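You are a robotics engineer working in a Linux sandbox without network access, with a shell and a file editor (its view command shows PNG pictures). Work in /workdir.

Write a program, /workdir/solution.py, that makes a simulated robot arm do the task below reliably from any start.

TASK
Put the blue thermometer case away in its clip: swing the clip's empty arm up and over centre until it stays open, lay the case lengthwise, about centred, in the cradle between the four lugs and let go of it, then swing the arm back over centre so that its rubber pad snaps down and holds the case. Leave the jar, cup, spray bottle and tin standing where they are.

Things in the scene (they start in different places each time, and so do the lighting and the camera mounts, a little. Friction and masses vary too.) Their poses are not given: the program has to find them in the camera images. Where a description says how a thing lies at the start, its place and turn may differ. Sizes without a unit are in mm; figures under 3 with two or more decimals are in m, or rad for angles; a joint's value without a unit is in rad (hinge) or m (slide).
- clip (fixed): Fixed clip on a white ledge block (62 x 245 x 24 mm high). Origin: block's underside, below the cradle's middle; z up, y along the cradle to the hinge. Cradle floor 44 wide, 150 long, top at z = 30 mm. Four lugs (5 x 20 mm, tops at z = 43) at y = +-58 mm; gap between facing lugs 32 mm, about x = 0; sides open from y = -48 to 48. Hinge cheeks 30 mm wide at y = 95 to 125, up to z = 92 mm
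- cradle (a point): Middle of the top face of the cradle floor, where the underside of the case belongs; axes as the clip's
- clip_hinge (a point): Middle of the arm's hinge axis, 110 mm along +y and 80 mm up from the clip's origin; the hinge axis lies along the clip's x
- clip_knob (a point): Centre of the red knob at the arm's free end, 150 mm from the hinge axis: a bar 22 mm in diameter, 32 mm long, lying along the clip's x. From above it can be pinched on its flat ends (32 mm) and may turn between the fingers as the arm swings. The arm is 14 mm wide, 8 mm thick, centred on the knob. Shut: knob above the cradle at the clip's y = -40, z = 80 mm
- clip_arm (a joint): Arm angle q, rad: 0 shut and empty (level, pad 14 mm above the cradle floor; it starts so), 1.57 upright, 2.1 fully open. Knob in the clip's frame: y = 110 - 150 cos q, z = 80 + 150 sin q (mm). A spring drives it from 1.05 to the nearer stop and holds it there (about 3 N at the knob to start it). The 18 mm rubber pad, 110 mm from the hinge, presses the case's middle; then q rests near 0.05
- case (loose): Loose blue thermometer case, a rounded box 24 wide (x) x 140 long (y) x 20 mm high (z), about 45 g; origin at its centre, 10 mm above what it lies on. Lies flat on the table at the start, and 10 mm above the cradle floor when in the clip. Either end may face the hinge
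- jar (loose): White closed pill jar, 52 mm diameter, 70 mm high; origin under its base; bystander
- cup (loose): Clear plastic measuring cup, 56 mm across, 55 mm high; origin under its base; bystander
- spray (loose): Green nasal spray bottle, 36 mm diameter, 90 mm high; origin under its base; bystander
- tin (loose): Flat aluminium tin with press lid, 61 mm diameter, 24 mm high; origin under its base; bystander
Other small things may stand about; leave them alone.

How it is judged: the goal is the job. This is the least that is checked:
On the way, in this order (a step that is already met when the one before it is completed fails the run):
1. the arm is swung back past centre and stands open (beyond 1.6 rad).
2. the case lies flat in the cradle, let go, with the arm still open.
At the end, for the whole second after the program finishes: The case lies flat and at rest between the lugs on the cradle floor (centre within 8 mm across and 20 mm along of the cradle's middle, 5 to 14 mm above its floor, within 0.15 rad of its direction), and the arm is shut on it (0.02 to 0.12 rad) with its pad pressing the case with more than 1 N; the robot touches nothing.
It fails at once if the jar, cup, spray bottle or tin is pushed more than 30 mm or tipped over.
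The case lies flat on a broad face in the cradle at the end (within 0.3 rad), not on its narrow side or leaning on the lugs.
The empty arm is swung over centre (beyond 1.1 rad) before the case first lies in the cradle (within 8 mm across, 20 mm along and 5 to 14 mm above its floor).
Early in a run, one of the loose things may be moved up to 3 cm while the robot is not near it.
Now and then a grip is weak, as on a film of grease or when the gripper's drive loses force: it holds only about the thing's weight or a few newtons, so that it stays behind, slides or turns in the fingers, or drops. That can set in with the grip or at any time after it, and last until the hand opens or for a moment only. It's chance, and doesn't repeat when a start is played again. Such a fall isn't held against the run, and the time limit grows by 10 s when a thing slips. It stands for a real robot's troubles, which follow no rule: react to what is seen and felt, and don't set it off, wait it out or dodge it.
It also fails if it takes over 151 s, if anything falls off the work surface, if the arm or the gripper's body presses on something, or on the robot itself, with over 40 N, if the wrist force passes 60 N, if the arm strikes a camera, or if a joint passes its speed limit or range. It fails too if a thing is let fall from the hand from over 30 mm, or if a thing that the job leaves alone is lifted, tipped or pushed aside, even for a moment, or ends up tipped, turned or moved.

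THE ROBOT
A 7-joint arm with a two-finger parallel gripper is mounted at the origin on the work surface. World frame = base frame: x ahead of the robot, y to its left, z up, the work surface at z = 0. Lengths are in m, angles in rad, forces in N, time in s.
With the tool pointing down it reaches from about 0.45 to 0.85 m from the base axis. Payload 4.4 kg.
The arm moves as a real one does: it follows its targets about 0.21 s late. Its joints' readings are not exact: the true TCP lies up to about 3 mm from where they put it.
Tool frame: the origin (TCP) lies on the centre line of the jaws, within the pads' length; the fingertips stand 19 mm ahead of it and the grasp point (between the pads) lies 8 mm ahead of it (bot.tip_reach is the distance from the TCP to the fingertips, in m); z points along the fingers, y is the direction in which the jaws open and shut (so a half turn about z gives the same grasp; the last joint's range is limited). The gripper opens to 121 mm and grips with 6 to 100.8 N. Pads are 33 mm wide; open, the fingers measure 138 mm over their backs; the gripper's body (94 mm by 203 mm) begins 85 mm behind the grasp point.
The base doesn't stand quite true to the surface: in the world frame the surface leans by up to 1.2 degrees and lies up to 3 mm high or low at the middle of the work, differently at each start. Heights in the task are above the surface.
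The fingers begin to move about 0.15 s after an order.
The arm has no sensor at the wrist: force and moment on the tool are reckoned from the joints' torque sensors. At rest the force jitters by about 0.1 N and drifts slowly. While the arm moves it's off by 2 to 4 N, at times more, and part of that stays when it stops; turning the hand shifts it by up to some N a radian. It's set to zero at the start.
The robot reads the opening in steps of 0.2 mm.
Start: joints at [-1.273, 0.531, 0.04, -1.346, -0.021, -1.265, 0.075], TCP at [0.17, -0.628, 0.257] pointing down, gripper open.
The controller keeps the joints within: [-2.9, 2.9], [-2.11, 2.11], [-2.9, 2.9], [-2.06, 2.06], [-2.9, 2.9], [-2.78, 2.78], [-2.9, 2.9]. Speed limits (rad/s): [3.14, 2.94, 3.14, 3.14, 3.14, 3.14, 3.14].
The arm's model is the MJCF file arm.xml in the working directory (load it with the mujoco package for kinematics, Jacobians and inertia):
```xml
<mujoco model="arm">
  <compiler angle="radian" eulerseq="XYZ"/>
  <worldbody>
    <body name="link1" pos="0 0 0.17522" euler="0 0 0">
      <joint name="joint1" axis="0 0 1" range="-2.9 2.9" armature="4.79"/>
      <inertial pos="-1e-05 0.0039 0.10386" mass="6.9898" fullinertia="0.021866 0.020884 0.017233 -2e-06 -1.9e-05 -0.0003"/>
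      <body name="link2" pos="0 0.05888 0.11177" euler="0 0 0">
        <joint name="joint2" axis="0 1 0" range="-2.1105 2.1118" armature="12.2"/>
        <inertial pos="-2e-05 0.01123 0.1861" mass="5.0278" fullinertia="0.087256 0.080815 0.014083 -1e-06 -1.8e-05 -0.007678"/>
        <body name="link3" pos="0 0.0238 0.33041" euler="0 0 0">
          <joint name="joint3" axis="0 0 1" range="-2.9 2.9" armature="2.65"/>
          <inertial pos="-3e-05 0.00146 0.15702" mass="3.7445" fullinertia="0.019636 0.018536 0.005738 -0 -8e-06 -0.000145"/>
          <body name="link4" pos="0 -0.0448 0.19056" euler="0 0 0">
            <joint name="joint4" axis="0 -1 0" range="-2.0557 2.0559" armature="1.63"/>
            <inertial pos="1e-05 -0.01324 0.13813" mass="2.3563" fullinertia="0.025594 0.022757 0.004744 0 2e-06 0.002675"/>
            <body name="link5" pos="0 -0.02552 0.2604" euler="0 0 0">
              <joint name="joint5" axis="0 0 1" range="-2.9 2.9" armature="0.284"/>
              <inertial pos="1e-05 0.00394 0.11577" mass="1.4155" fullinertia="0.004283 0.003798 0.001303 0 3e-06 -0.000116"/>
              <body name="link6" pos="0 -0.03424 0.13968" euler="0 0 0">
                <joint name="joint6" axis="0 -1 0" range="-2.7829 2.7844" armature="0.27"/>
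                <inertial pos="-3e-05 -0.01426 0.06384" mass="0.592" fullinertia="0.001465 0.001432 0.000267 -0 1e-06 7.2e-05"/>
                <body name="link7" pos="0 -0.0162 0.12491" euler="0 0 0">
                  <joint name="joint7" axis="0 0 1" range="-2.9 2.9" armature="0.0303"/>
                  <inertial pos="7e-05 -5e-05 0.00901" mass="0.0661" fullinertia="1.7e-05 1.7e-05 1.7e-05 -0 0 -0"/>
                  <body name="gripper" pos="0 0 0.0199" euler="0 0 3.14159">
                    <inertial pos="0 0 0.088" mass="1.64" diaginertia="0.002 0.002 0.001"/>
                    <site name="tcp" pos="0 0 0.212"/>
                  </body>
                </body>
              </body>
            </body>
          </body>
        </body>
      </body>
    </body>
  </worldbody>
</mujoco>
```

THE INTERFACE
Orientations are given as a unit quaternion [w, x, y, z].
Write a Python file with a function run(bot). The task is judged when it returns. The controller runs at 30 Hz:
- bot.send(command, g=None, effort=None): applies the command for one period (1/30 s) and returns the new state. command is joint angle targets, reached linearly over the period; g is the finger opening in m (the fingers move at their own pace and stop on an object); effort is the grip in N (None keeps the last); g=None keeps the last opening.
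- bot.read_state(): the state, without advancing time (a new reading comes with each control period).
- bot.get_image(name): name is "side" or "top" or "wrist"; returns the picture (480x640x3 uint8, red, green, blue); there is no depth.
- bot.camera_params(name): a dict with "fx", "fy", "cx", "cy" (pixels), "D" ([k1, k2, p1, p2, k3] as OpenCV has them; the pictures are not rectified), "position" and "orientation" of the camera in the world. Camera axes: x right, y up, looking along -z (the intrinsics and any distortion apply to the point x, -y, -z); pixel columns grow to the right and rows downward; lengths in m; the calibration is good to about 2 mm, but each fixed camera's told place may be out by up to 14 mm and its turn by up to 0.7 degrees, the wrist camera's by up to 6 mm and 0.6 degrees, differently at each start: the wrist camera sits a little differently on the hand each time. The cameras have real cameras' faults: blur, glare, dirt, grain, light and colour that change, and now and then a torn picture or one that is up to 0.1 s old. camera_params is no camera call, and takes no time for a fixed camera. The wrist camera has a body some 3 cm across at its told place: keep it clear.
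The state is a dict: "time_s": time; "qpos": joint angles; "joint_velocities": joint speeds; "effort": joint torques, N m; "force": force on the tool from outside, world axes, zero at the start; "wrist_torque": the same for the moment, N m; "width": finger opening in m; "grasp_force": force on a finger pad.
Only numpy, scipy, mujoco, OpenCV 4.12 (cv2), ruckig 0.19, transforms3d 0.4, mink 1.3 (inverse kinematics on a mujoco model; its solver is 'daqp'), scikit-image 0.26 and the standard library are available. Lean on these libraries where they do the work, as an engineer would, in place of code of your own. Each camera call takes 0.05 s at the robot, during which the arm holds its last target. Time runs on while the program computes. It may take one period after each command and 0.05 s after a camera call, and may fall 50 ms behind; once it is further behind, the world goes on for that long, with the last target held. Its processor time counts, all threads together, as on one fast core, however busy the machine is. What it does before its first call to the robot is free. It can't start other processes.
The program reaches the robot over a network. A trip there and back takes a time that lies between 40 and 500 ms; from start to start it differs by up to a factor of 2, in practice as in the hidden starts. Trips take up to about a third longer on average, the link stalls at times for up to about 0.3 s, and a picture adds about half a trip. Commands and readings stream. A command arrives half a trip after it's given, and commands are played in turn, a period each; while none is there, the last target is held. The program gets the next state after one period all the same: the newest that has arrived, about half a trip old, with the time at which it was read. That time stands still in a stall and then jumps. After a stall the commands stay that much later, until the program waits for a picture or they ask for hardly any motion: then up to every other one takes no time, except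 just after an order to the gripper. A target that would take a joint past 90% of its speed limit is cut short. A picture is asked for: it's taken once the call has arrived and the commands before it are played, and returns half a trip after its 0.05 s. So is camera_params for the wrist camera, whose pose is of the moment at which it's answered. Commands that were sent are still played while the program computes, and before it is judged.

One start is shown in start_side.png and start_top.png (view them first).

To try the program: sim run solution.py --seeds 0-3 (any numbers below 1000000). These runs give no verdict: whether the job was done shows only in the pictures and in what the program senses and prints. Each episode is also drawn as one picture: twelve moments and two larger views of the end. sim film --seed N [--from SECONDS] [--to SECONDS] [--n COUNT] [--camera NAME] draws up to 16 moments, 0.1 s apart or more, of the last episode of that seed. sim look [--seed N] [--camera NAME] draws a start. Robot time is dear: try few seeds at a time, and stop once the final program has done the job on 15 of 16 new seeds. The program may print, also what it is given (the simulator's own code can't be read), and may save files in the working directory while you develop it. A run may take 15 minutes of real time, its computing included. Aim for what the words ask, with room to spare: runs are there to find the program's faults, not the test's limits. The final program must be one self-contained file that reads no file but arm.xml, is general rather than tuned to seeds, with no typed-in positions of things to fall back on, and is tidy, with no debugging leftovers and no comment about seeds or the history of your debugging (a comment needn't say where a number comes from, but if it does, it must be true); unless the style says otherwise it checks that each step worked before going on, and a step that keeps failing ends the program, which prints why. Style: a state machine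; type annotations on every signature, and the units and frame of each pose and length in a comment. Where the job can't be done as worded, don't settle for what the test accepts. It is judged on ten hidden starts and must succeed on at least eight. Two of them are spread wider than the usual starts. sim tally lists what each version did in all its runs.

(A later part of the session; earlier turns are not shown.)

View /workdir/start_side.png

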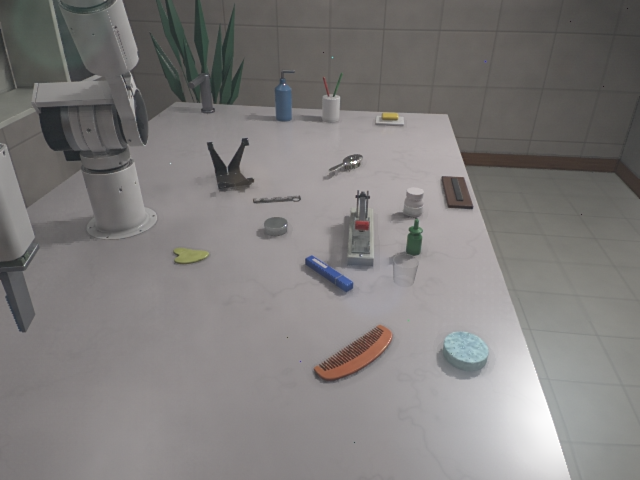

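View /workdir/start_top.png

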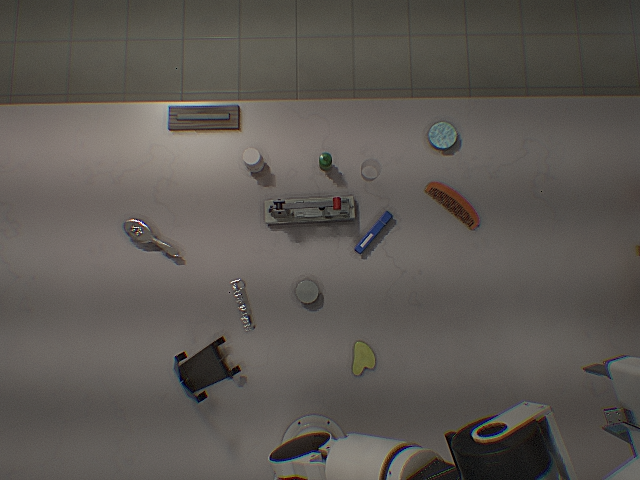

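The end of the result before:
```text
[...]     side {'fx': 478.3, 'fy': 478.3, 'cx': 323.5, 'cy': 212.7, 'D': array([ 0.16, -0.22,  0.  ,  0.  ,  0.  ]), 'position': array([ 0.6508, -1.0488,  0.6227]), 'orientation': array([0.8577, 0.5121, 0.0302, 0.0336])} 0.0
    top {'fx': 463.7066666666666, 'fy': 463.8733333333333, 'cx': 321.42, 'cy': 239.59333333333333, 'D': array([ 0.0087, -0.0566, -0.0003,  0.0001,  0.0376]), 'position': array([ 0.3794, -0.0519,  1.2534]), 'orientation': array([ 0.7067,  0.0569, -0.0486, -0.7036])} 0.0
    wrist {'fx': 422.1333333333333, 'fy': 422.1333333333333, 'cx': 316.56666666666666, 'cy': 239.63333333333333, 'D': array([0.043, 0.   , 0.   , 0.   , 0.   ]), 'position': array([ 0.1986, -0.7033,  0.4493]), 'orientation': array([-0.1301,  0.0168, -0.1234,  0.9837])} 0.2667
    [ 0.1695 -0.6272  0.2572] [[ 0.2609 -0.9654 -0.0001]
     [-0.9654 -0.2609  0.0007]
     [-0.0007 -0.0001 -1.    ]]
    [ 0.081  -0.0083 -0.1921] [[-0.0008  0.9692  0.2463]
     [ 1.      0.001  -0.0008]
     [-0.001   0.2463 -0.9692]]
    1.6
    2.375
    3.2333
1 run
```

```bash
cd /workdir; cat > probe1.py <<'E'
import numpy as np, mujoco, mink, cv2, pickle, time
from ruckig import Ruckig, InputParameter, Trajectory
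from scipy.spatial.transform import Rotation as Rot
m=mujoco.MjModel.from_xml_path('arm.xml')
def down(yaw):
    c,s=np.cos(yaw),np.sin(yaw); return np.array([[c,s,0],[s,-c,0],[0,0,-1.]])
cfg=mink.Configuration(m); task=mink.FrameTask('tcp','site',1.0,0.5); post=mink.PostureTask(m,cost=np.array([0,0,.02,0,0,0,0]))
post.set_target(np.zeros(7))
def ik(q,p,yaw,n=3):
    cfg.update(q); task.set_target(mink.SE3.from_rotation_and_translation(mink.SO3.from_matrix(down(yaw)),p))
    for i in range(n): cfg.integrate_inplace(mink.solve_ik(cfg,[task,post],1.,'daqp',1e-6),1.)
    return cfg.q.copy()
def fk(q):
    cfg.update(q); return cfg.get_transform_frame_to_world('tcp','site').as_matrix()
def prof(v,a):
    i=InputParameter(1); i.current_position=[0];i.target_position=[1];i.max_velocity=[v];i.max_acceleration=[a];i.max_jerk=[a*6]
    t=Trajectory(1); Ruckig(1).calculate(i,t); n=int(np.ceil(t.duration*30))
    return [t.at_time(t.duration*(k+1)/n)[0][0] for k in range(n)]
def ray(c,uv,z):
    K=np.array([[c['fx'],0,c['cx']],[0,c['fy'],c['cy']],[0,0,1]]); x,y=cv2.undistortPoints(np.array([[uv]],float),K,c['D'])[0,0]
    d=Rot.from_quat(np.roll(c['orientation'],-1)).apply([x,-y,-1]); return c['position']+d*(z-c['position'][2])/d[2]
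def blob(sc,th):
    n,l,st,ce=cv2.connectedComponentsWithStats((sc>th).astype(np.uint8))
    return ce[1+np.argmax(st[1:,4])]
def run(bot):
    np.set_printoptions(precision=4,suppress=True)
    S=dict(q=bot.read_state()['qpos']); T=fk(S['q']); S['p']=T[:3,3]; S['yaw']=np.arctan2(T[1,0],T[0,0]); log=[]; views=[]
    def move(p,yaw):
        p=np.array(p); L=max(np.linalg.norm(p-S['p'])/0.35,abs(yaw-S['yaw'])/1.5,1e-3)
        for s in prof(1/L,2.5/L):
            S['q']=ik(S['q'],S['p']+s*(p-S['p']),S['yaw']+s*(yaw-S['yaw'])); log.append((S['q'],bot.send(S['q'])))
        S['p']=p;S['yaw']=yaw
    def hold(n):
        for i in range(n): log.append((S['q'],bot.send(S['q'])))
    def snap(n):
        im=bot.get_image(n); c=bot.camera_params(n); st=bot.read_state(); views.append(dict(name=n,im=im,c=c,st=st,qc=S['q'])); print(n,st['time_s'],fk(st['qpos'])[:3,3]-S['p'],st['force']); return im,c
    snap('side'); im,c=snap('top'); f=cv2.GaussianBlur(im,(0,0),1).astype(float)+5
    k=ray(c,blob(f[...,0]/np.maximum(f[...,1],f[...,2])*(f[...,1]<f[...,2]*1.25),1.9),0.085); b=ray(c,blob(f[...,2]/np.maximum(f[...,1],f[...,0]),1.4),0.02)
    print(k,b)
    move([b[0],b[1],0.16],-np.pi/2); hold(15); snap('wrist')
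    move([k[0],k[1]+0.06,0.2],-np.pi/2); hold(15); snap('wrist')
    move([k[0]-0.03,k[1]+0.06,0.16],0); hold(15); snap('wrist')
    move([k[0],k[1]+0.05,0.2],np.pi/2); hold(15); snap('wrist')
    move([k[0],k[1]+0.03,0.13],np.pi/2); hold(15); snap('wrist')
    pickle.dump(dict(views=views,log=log),open(f'd/p1_{int(k[0]*1000)}_{int(k[1]*1000)}.pkl','wb'))
E
sim run probe1.py --seeds 0-2; ls d/*.pkl
```

```text
seed 0: ran (19.31 s)
  peaks (forces smoothed over 0.04 s; joint_speed as a share of its limit): {'wrist_N': 1.82, 'joint_speed': 0.48}
  printed:
    side 0.5167 [-0. -0.  0.] [-0.0196 -0.2539 -0.0767]
    top 1.2667 [ 0.  0. -0.] [ 0.2172 -0.217  -0.0353]
    [ 0.5668 -0.0652  0.085 ] [ 0.519  -0.2928  0.02  ]
    wrist 5.0917 [-0. -0.  0.] [-0.4284 -0.0997 -1.1123]
    wrist 8.35 [0. 0. 0.] [ 1.8114  0.074  -0.6442]
    wrist 11.7333 [-0.  0. -0.] [-4.8751 -1.4411 -0.1921]
    wrist 15.1917 [-0.  0. -0.] [-3.7002 -6.9557 -0.8642]
    wrist 17.7833 [ 0.  0. -0.] [-3.2738 -7.6828 -0.8478]
seed 1: ran (19.28 s)
  peaks (forces smoothed over 0.04 s; joint_speed as a share of its limit): {'wrist_N': 1.37, 'joint_speed': 0.5}
  printed:
    side 0.5 [-0. -0.  0.] [-0.0179  0.0823  0.0342]
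    top 1.2083 [-0.     -0.      0.0001] [-0.0836  0.1285  0.0458]
    [ 0.0328 -0.4703  0.085 ] [ 0.4749 -0.3194  0.02  ]
    wrist 4.8583 [-0.  0. -0.] [-1.7029  0.6761 -0.7176]
    wrist 8.4833 [-0.0001 -0.      0.    ] [0.9578 0.3896 1.3092]
    wrist 11.85 [ 0.0002 -0.0028  0.0013] [ 2.7923  3.6587 -0.2904]
    wrist 15.1667 [ 0.0032 -0.0037  0.0018] [-2.7262  6.0889 -0.7286]
    wrist 17.7667 [ 0.005  -0.01    0.0042] [-2.6053  5.8921  0.8556]
seed 2: ran (17.28 s)
  peaks (forces smoothed over 0.04 s; joint_speed as a share of its limit): {'wrist_N': 1.38, 'joint_speed': 0.48}
  printed:
    side 0.3917 [-0.  0.  0.] [ 0.0446 -0.106  -0.0405]
    top 0.9583 [-0.  0. -0.] [ 0.1034 -0.0935  0.0675]
    [0.6153 0.0202 0.085 ] [ 0.4551 -0.123   0.02  ]
    wrist 4.6333 [-0. -0.  0.] [ 1.2465 -0.6555  2.3346]
    wrist 7.4 [ 0.     -0.0003  0.0001] [-0.9622 -0.5321  0.2412]
    wrist 10.4917 [ 0. -0.  0.] [-0.0584  0.2623 -0.1421]
    wrist 13.5583 [ 0.      0.0001 -0.    ] [-2.3693 -0.186  -0.0777]
    wrist 15.8167 [-0.     -0.0001  0.    ] [-1.9826  1.8109  1.1959]
seed 0 drawn, picture: /workdir/pics/film_4_0.png
seed 1 drawn, picture: /workdir/pics/film_4_1.png
seed 2 drawn, picture: /workdir/pics/film_4_2.png
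3 run
d/p1_32_-470.pkl
d/p1_566_-65.pkl
d/p1_615_20.pkl
```

```bash
cd /workdir; python -c "
import cv2,numpy as np,pickle
for f in ['566_-65','615_20','32_-470']:
  v=pickle.load(open(f'd/p1_{f}.pkl','rb'))['views']
  ims=[x['im'][...,::-1] for x in v[1:]]
  cv2.imwrite(f'd/v_{f}.png',np.vstack([np.hstack(ims[:3]),np.hstack(ims[3:])]))"
```

View /workdir/d/v_566_-65.png

View /workdir/d/v_615_20.png

View /workdir/d/v_32_-470.png

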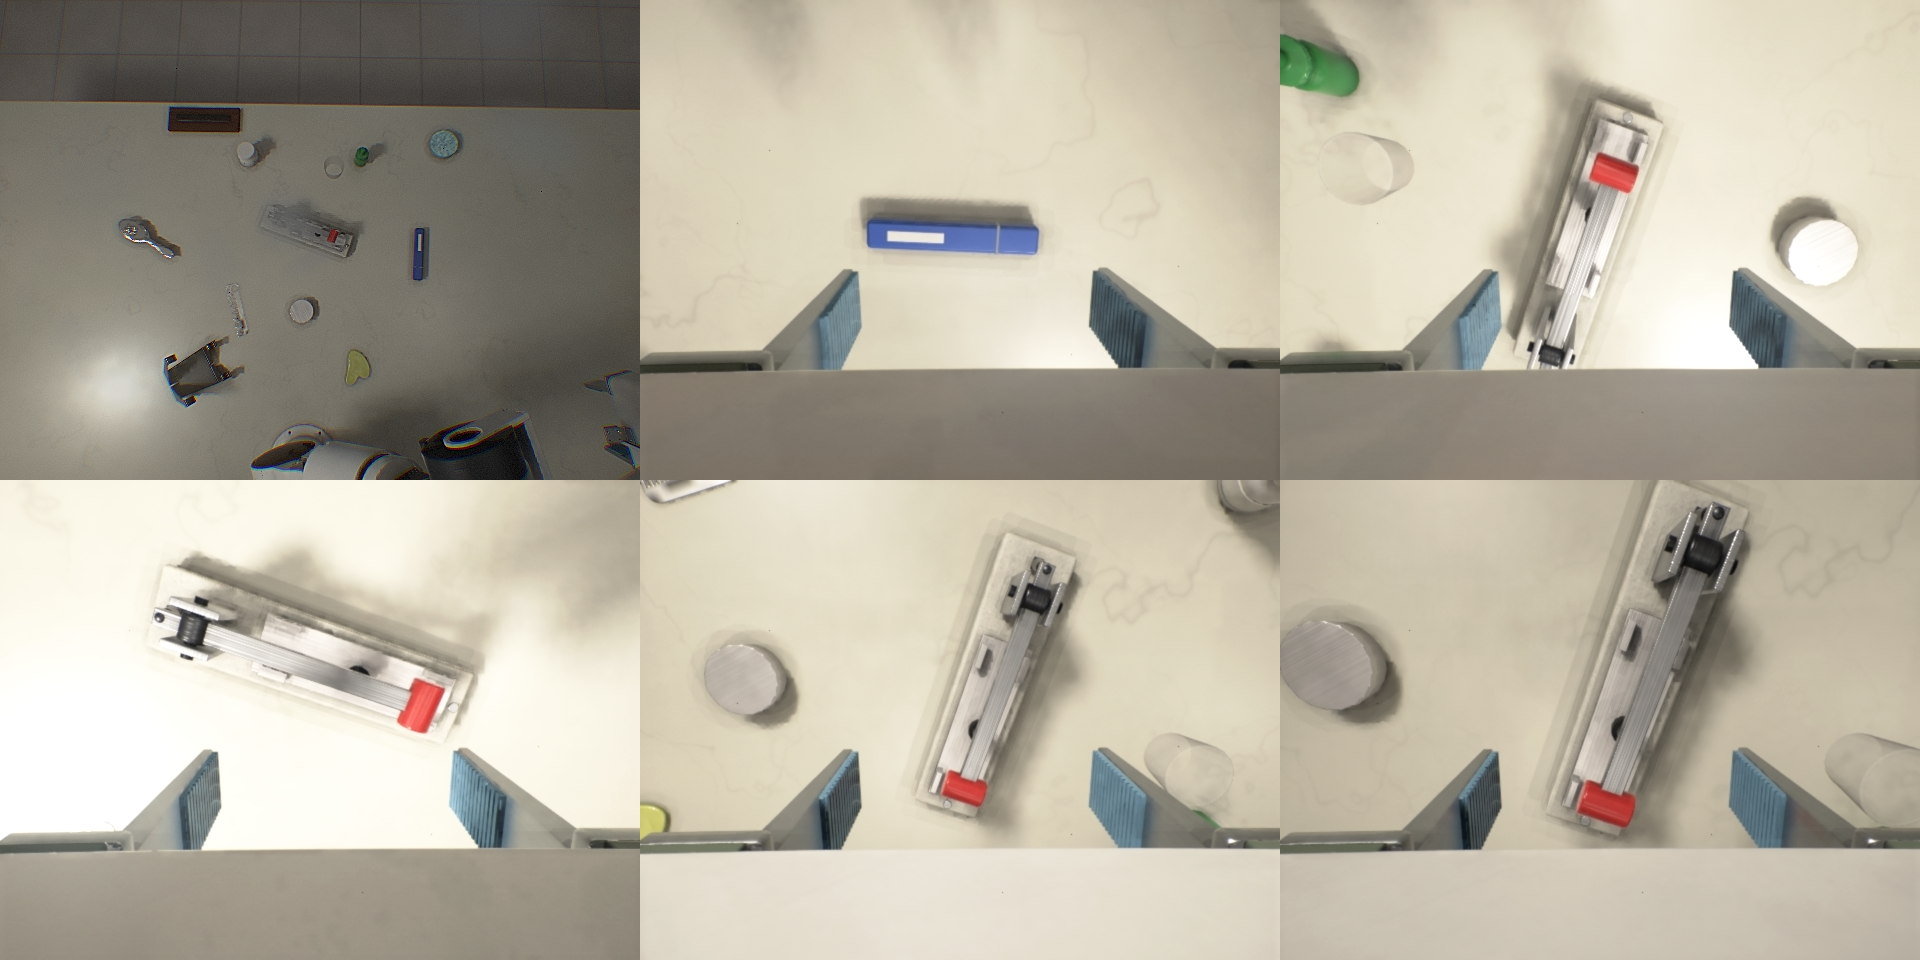

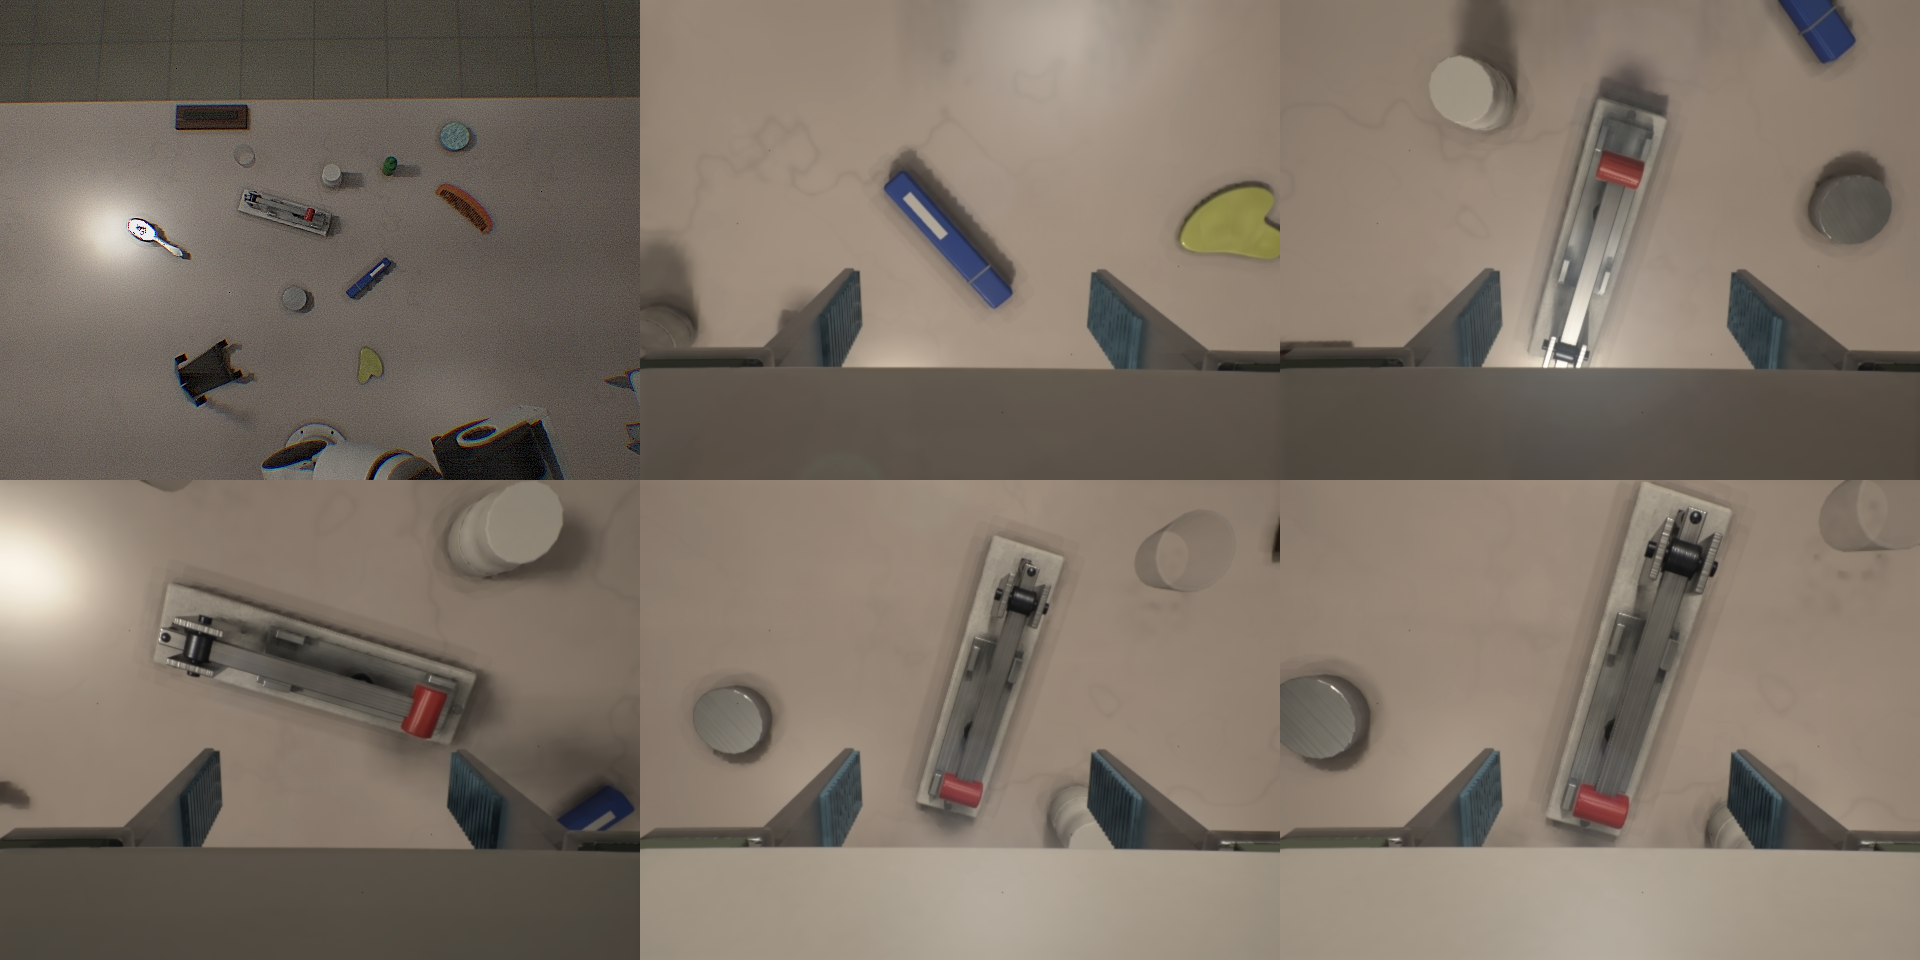

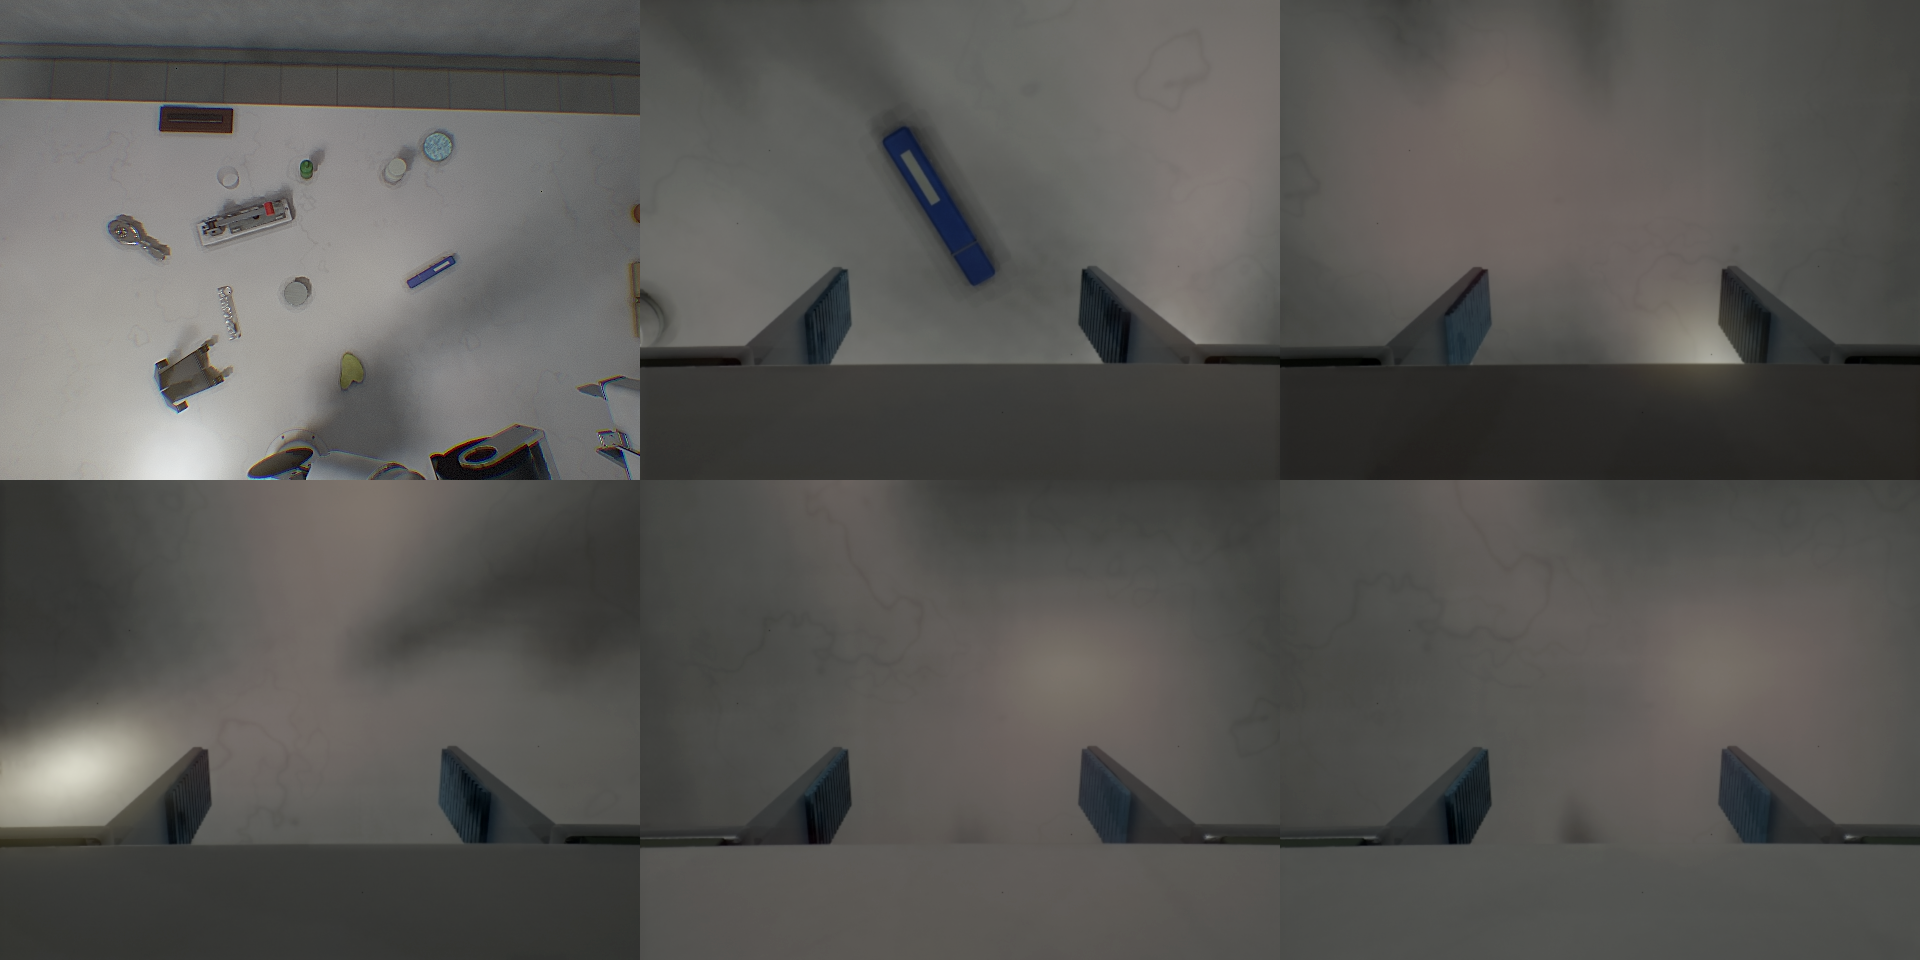

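```bash
cd /workdir; for s in $(seq 0 39); do f=$(sim look --seed $s --camera wrist | awk '{print $2}'); mv $f d/wr_$s.png; done; python -c "
import cv2,numpy as np,pickle
from probe1 import *
np.set_printoptions(precision=4,suppress=True)
for f in ['566_-65','615_20','32_-470']:
  v=pickle.load(open(f'd/p1_{f}.pkl','rb'))['views']
  for x in v[:2]: print(x['c'])
  for x in v[2:]:
    T=fk(x['st']['qpos']);c=x['c']; print(T[:3,:3].T@(c['position']-T[:3,3]), Rot.from_matrix(T[:3,:3].T@Rot.from_quat(np.roll(c['orientation'],-1)).as_matrix()).as_euler('xyz',degrees=True),c['fx'],c['cx'],c['cy'],c['D'])
v=pickle.load(open(f'd/p1_615_20.pkl','rb'))['views']
a=cv2.resize(v[6]['im'][0:370,230:480,::-1],None,fx=3,fy=3,interpolation=cv2.INTER_CUBIC)
v=pickle.load(open(f'd/p1_566_-65.pkl','rb'))['views']
b=cv2.resize(v[6]['im'][0:370,230:480,::-1],None,fx=3,fy=3,interpolation=cv2.INTER_CUBIC)
cv2.imwrite('d/z.png',np.hstack([a,b]))
ims=[cv2.resize(np.hstack([im[250:385,110:240],im[250:385,425:585]]),None,fx=2.2,fy=2.2,interpolation=cv2.INTER_CUBIC) for im in [cv2.imread(f'd/wr_{s}.png') for s in range(12)]]
cv2.imwrite('d/z2.png',np.vstack([np.hstack(ims[i*3:i*3+3]) for i in range(4)]))
"
```

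View /workdir/d/z.png

View /workdir/d/z2.png

```text
{'fx': 478.3, 'fy': 478.3, 'cx': 323.5, 'cy': 212.7, 'D': array([ 0.16, -0.22,  0.  ,  0.  ,  0.  ]), 'position': array([ 0.6508, -1.0488,  0.6227]), 'orientation': array([0.8577, 0.5121, 0.0302, 0.0336])}
{'fx': 463.7066666666666, 'fy': 463.8733333333333, 'cx': 321.42, 'cy': 239.59333333333333, 'D': array([ 0.0087, -0.0566, -0.0003,  0.0001,  0.0376]), 'position': array([ 0.3794, -0.0519,  1.2534]), 'orientation': array([ 0.7067,  0.0569, -0.0486, -0.7036])}
[ 0.0809 -0.0083 -0.1921] [165.7373   0.0579  90.0457] 422.1333333333333 316.56666666666666 239.63333333333333 [0.043 0.    0.    0.    0.   ]
[ 0.0809 -0.0083 -0.1921] [165.7386   0.0603  90.0448] 422.1333333333333 316.56666666666666 239.63333333333333 [0.043 0.    0.    0.    0.   ]
[ 0.081  -0.0083 -0.1921] [165.7384   0.0582  90.0468] 422.1333333333333 316.56666666666666 239.63333333333333 [0.043 0.    0.    0.    0.   ]
[ 0.081  -0.0083 -0.1921] [165.7378   0.0601  90.0485] 422.1333333333333 316.56666666666666 239.63333333333333 [0.043 0.    0.    0.    0.   ]
[ 0.0809 -0.0083 -0.1921] [165.736    0.0585  90.0476] 422.1333333333333 316.56666666666666 239.63333333333333 [0.043 0.    0.    0.    0.   ]
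{'fx': 478.3, 'fy': 478.3, 'cx': 323.5, 'cy': 212.7, 'D': array([ 0.16, -0.22,  0.  ,  0.  ,  0.  ]), 'position': array([ 0.6523, -1.0381,  0.6235]), 'orientation': array([0.8513, 0.5215, 0.0142, 0.0549])}
{'fx': 463.7066666666666, 'fy': 463.8733333333333, 'cx': 321.42, 'cy': 239.59333333333333, 'D': array([ 0.0087, -0.0566, -0.0003,  0.0001,  0.0376]), 'position': array([ 0.3689, -0.0638,  1.2349]), 'orientation': array([-0.7039, -0.0713,  0.039 ,  0.7056])}
[ 0.0809 -0.0083 -0.1921] [165.7359   0.0624  90.0452] 422.1333333333333 316.56666666666666 239.63333333333333 [0.043 0.    0.    0.    0.   ]
[ 0.081  -0.0082 -0.1921] [165.736    0.0606  90.046 ] 422.1333333333333 316.56666666666666 239.63333333333333 [0.043 0.    0.    0.    0.   ]
[ 0.0809 -0.0083 -0.1921] [165.7333   0.0566  90.046 ] 422.1333333333333 316.56666666666666 239.63333333333333 [0.043 0.    0.    0.    0.   ]
[ 0.0809 -0.0083 -0.1921] [165.7398   0.0603  90.0487] 422.1333333333333 316.56666666666666 239.63333333333333 [0.043 0.    0.    0.    0.   ]
[ 0.081  -0.0083 -0.1921] [165.7387   0.06    90.0464] 422.1333333333333 316.56666666666666 239.63333333333333 [0.043 0.    0.    0.    0.   ]
{'fx': 478.3, 'fy': 478.3, 'cx': 323.5, 'cy': 212.7, 'D': array([ 0.16, -0.22,  0.  ,  0.  ,  0.  ]), 'position': array([ 0.6777, -1.0445,  0.6271]), 'orientation': array([0.8568, 0.512 , 0.0419, 0.0441])}
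{'fx': 463.7066666666666, 'fy': 463.8733333333333, 'cx': 321.42, 'cy': 239.59333333333333, 'D': array([ 0.0087, -0.0566, -0.0003,  0.0001,  0.0376]), 'position': array([ 0.3887, -0.0129,  1.2291]), 'orientation': array([ 0.7111,  0.0418, -0.0561, -0.6996])}
[ 0.0809 -0.0083 -0.1921] [165.7377   0.0572  90.0459] 422.1333333333333 316.56666666666666 239.63333333333333 [0.043 0.    0.    0.    0.   ]
[ 0.0809 -0.0083 -0.1921] [165.735    0.0598  90.0434] 422.1333333333333 316.56666666666666 239.63333333333333 [0.043 0.    0.    0.    0.   ]
[ 0.0809 -0.0083 -0.1921] [165.7368   0.0603  90.0454] 422.1333333333333 316.56666666666666 239.63333333333333 [0.043 0.    0.    0.    0.   ]
[ 0.081  -0.0083 -0.1921] [165.7362   0.0585  90.0468] 422.1333333333333 316.56666666666666 239.63333333333333 [0.043 0.    0.    0.    0.   ]
[ 0.0809 -0.0083 -0.1921] [165.7362   0.059   90.0459] 422.1333333333333 316.56666666666666 239.63333333333333 [0.043 0.    0.    0.    0.   ]
```

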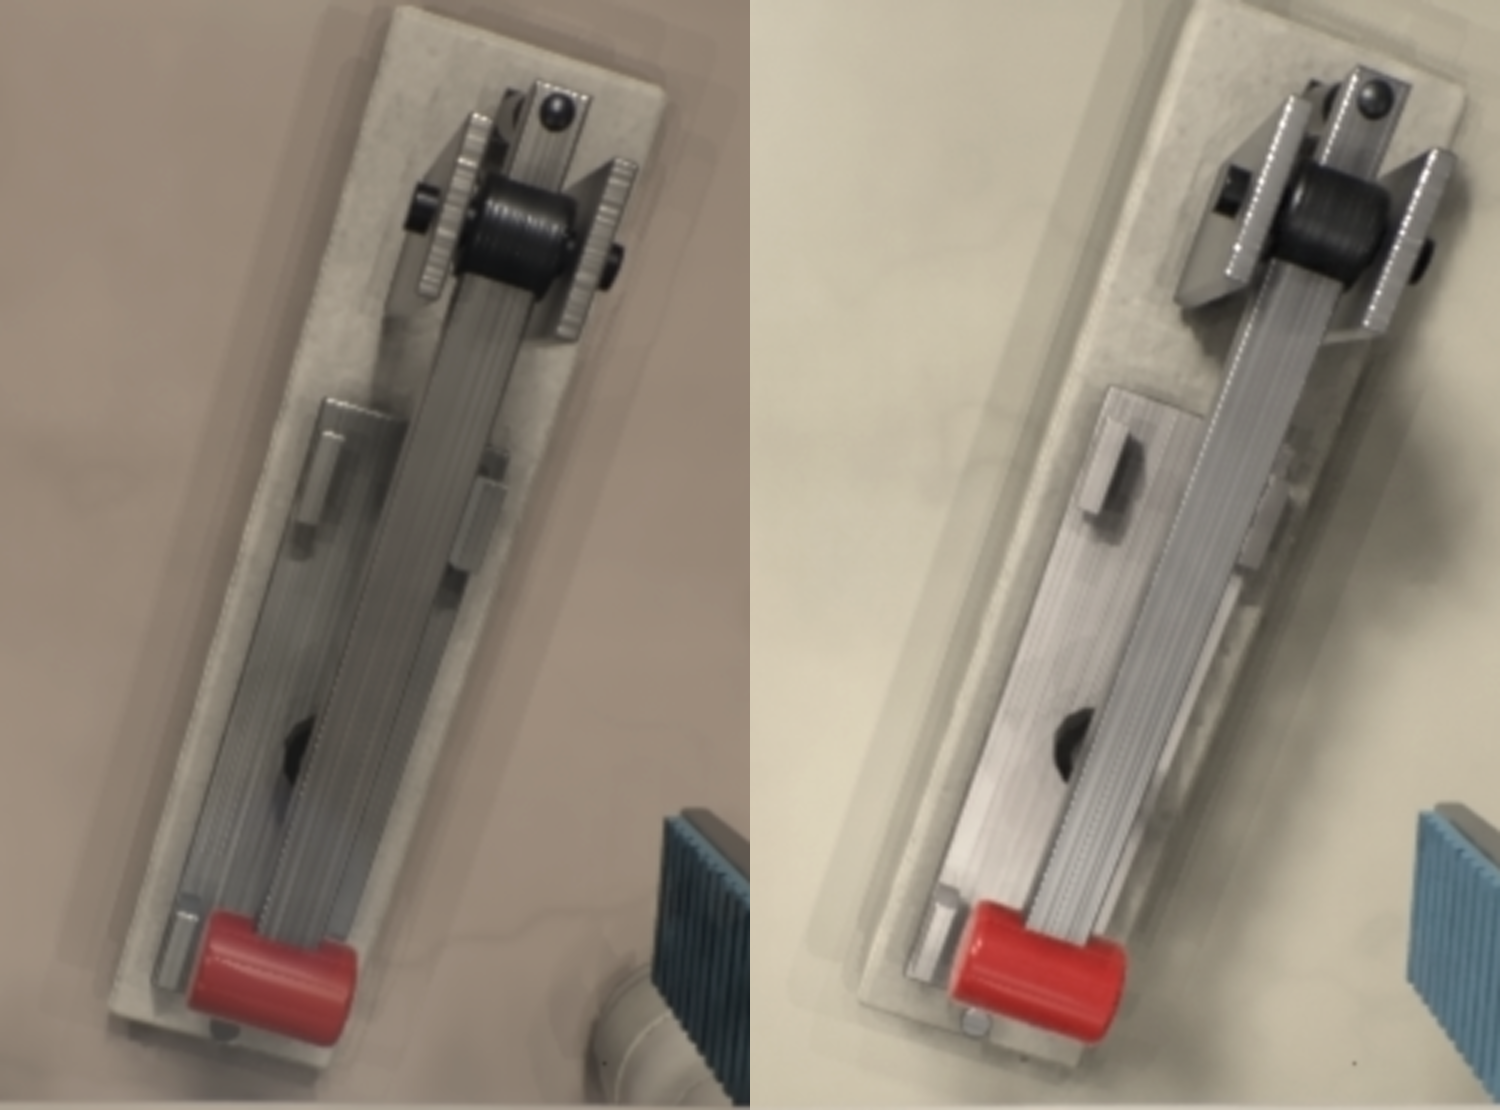

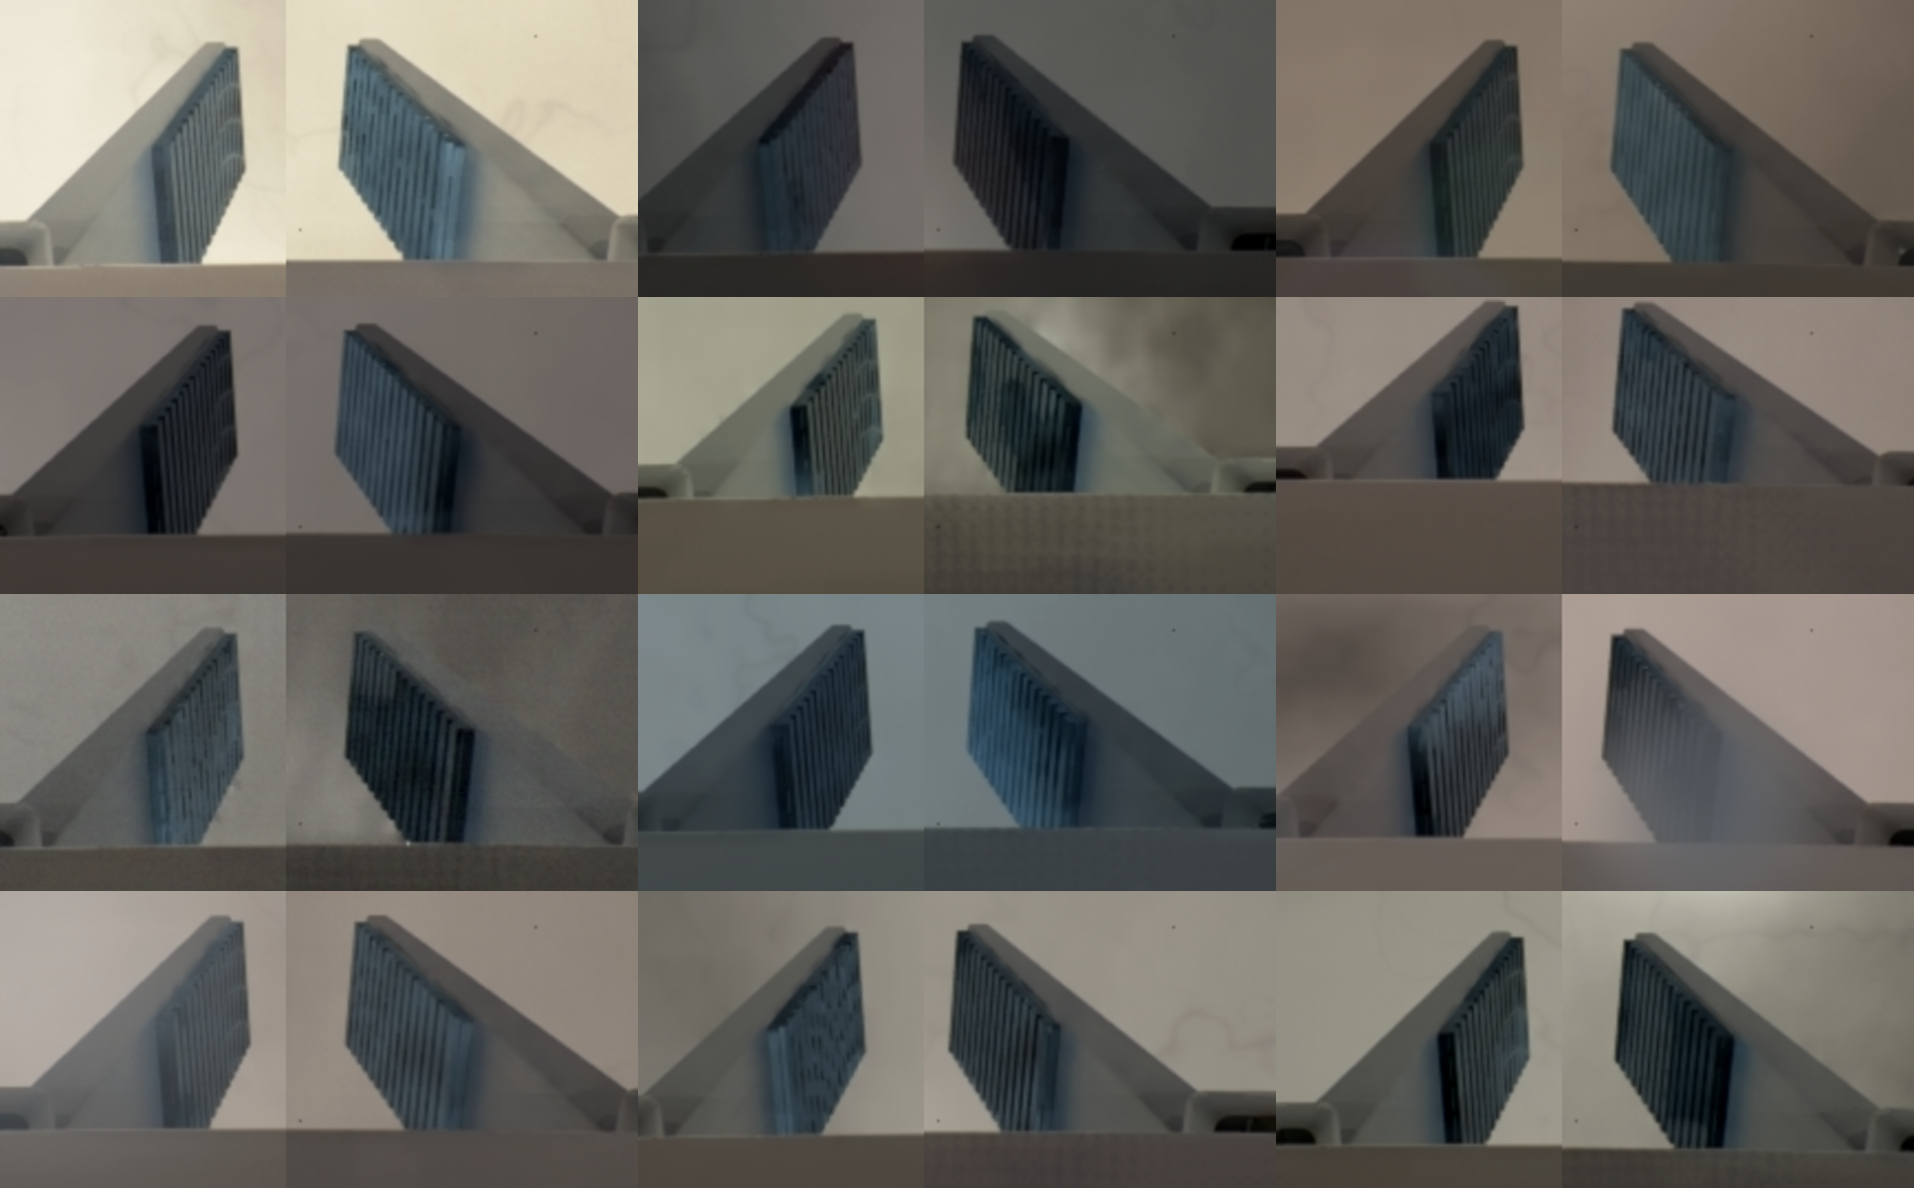

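```bash
cd /workdir; for s in $(seq 40 79); do f=$(sim look --seed $s --camera wrist | awk '{print $2}'); mv $f d/wr_$s.png; done; cat > t1.py <<'E'
import cv2,numpy as np
from scipy.spatial.transform import Rotation as Rot
np.set_printoptions(precision=4,suppress=True)
K=np.array([[422.1333,0,316.5667],[0,422.1333,239.6333],[0,0,1]]);D=np.array([.043,0,0,0,0])
pc=np.array([.08095,-.0083,-.1921]);Rc=Rot.from_euler('xyz',[165.737,.06,90.046],degrees=True).as_matrix()@np.diag([1,-1,-1])
def pr(P): return cv2.projectPoints((np.array(P,float)-pc)@Rc,np.zeros(3),np.zeros(3),K,D)[0][:,0]
def bp(uv,ax,val):
    x,y=cv2.undistortPoints(np.array([[uv]],float),K,D)[0,0]; d=Rc@[x,y,1]; return pc+d*(val-pc[ax])/d[ax]
ims=[cv2.imread(f'd/wr_{s}.png') for s in range(80)]
def ed(im):
    g=np.log(cv2.GaussianBlur(im,(0,0),.8).astype(np.float32)+10); e=np.sqrt((cv2.Sobel(g,-1,1,0)**2+cv2.Sobel(g,-1,0,1)**2).sum(2)); return np.minimum(e,1.5)
E=[ed(i) for i in ims]
sh=[];acc=0
for e,im in zip(E,ims):
    r=cv2.matchTemplate(e[230:370,130:540],E[0][255:345,160:510],cv2.TM_CCOEFF_NORMED); y,x=np.unravel_index(r.argmax(),r.shape); sh.append((x-30,y-25))
sh=np.array(sh);mu=sh.mean(0);print(mu,sh.std(0),sh.min(0),sh.max(0))
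av=np.mean([cv2.warpAffine(im,np.float32([[1,0,mu[0]-s[0]],[0,1,mu[1]-s[1]]]),(640,480)).astype(float) for im,s in zip(ims,sh)],0).astype(np.uint8)
Z=6
big=cv2.resize(av,None,fx=Z,fy=Z,interpolation=cv2.INTER_CUBIC)
for s in (1,-1):
    P=pr([[.0165,s*.0606,-.02],[.0165,s*.0606,.019],[-.0165,s*.0606,.019],[-.0165,s*.0606,-.02]]);print(P)
    cv2.polylines(big,[((P+.5)*Z).astype(np.int32)],False,(0,0,255),1)
cv2.imwrite('d/z.png',np.hstack([big[250*Z:385*Z,90*Z:240*Z],big[250*Z:385*Z,430*Z:600*Z]]))
E
python t1.py
```

View /workdir/d/z.png

```text
[-4.5    -7.1875] [4.7906 6.085 ] [-14 -19] [6 3]
[[476.4883 286.1208]
 [448.6926 259.5924]
 [444.1823 318.2648]
 [470.0652 355.5947]]
[[194.891  286.32  ]
 [215.8305 259.8079]
 [219.3452 318.4054]
 [199.8589 355.6674]]
```

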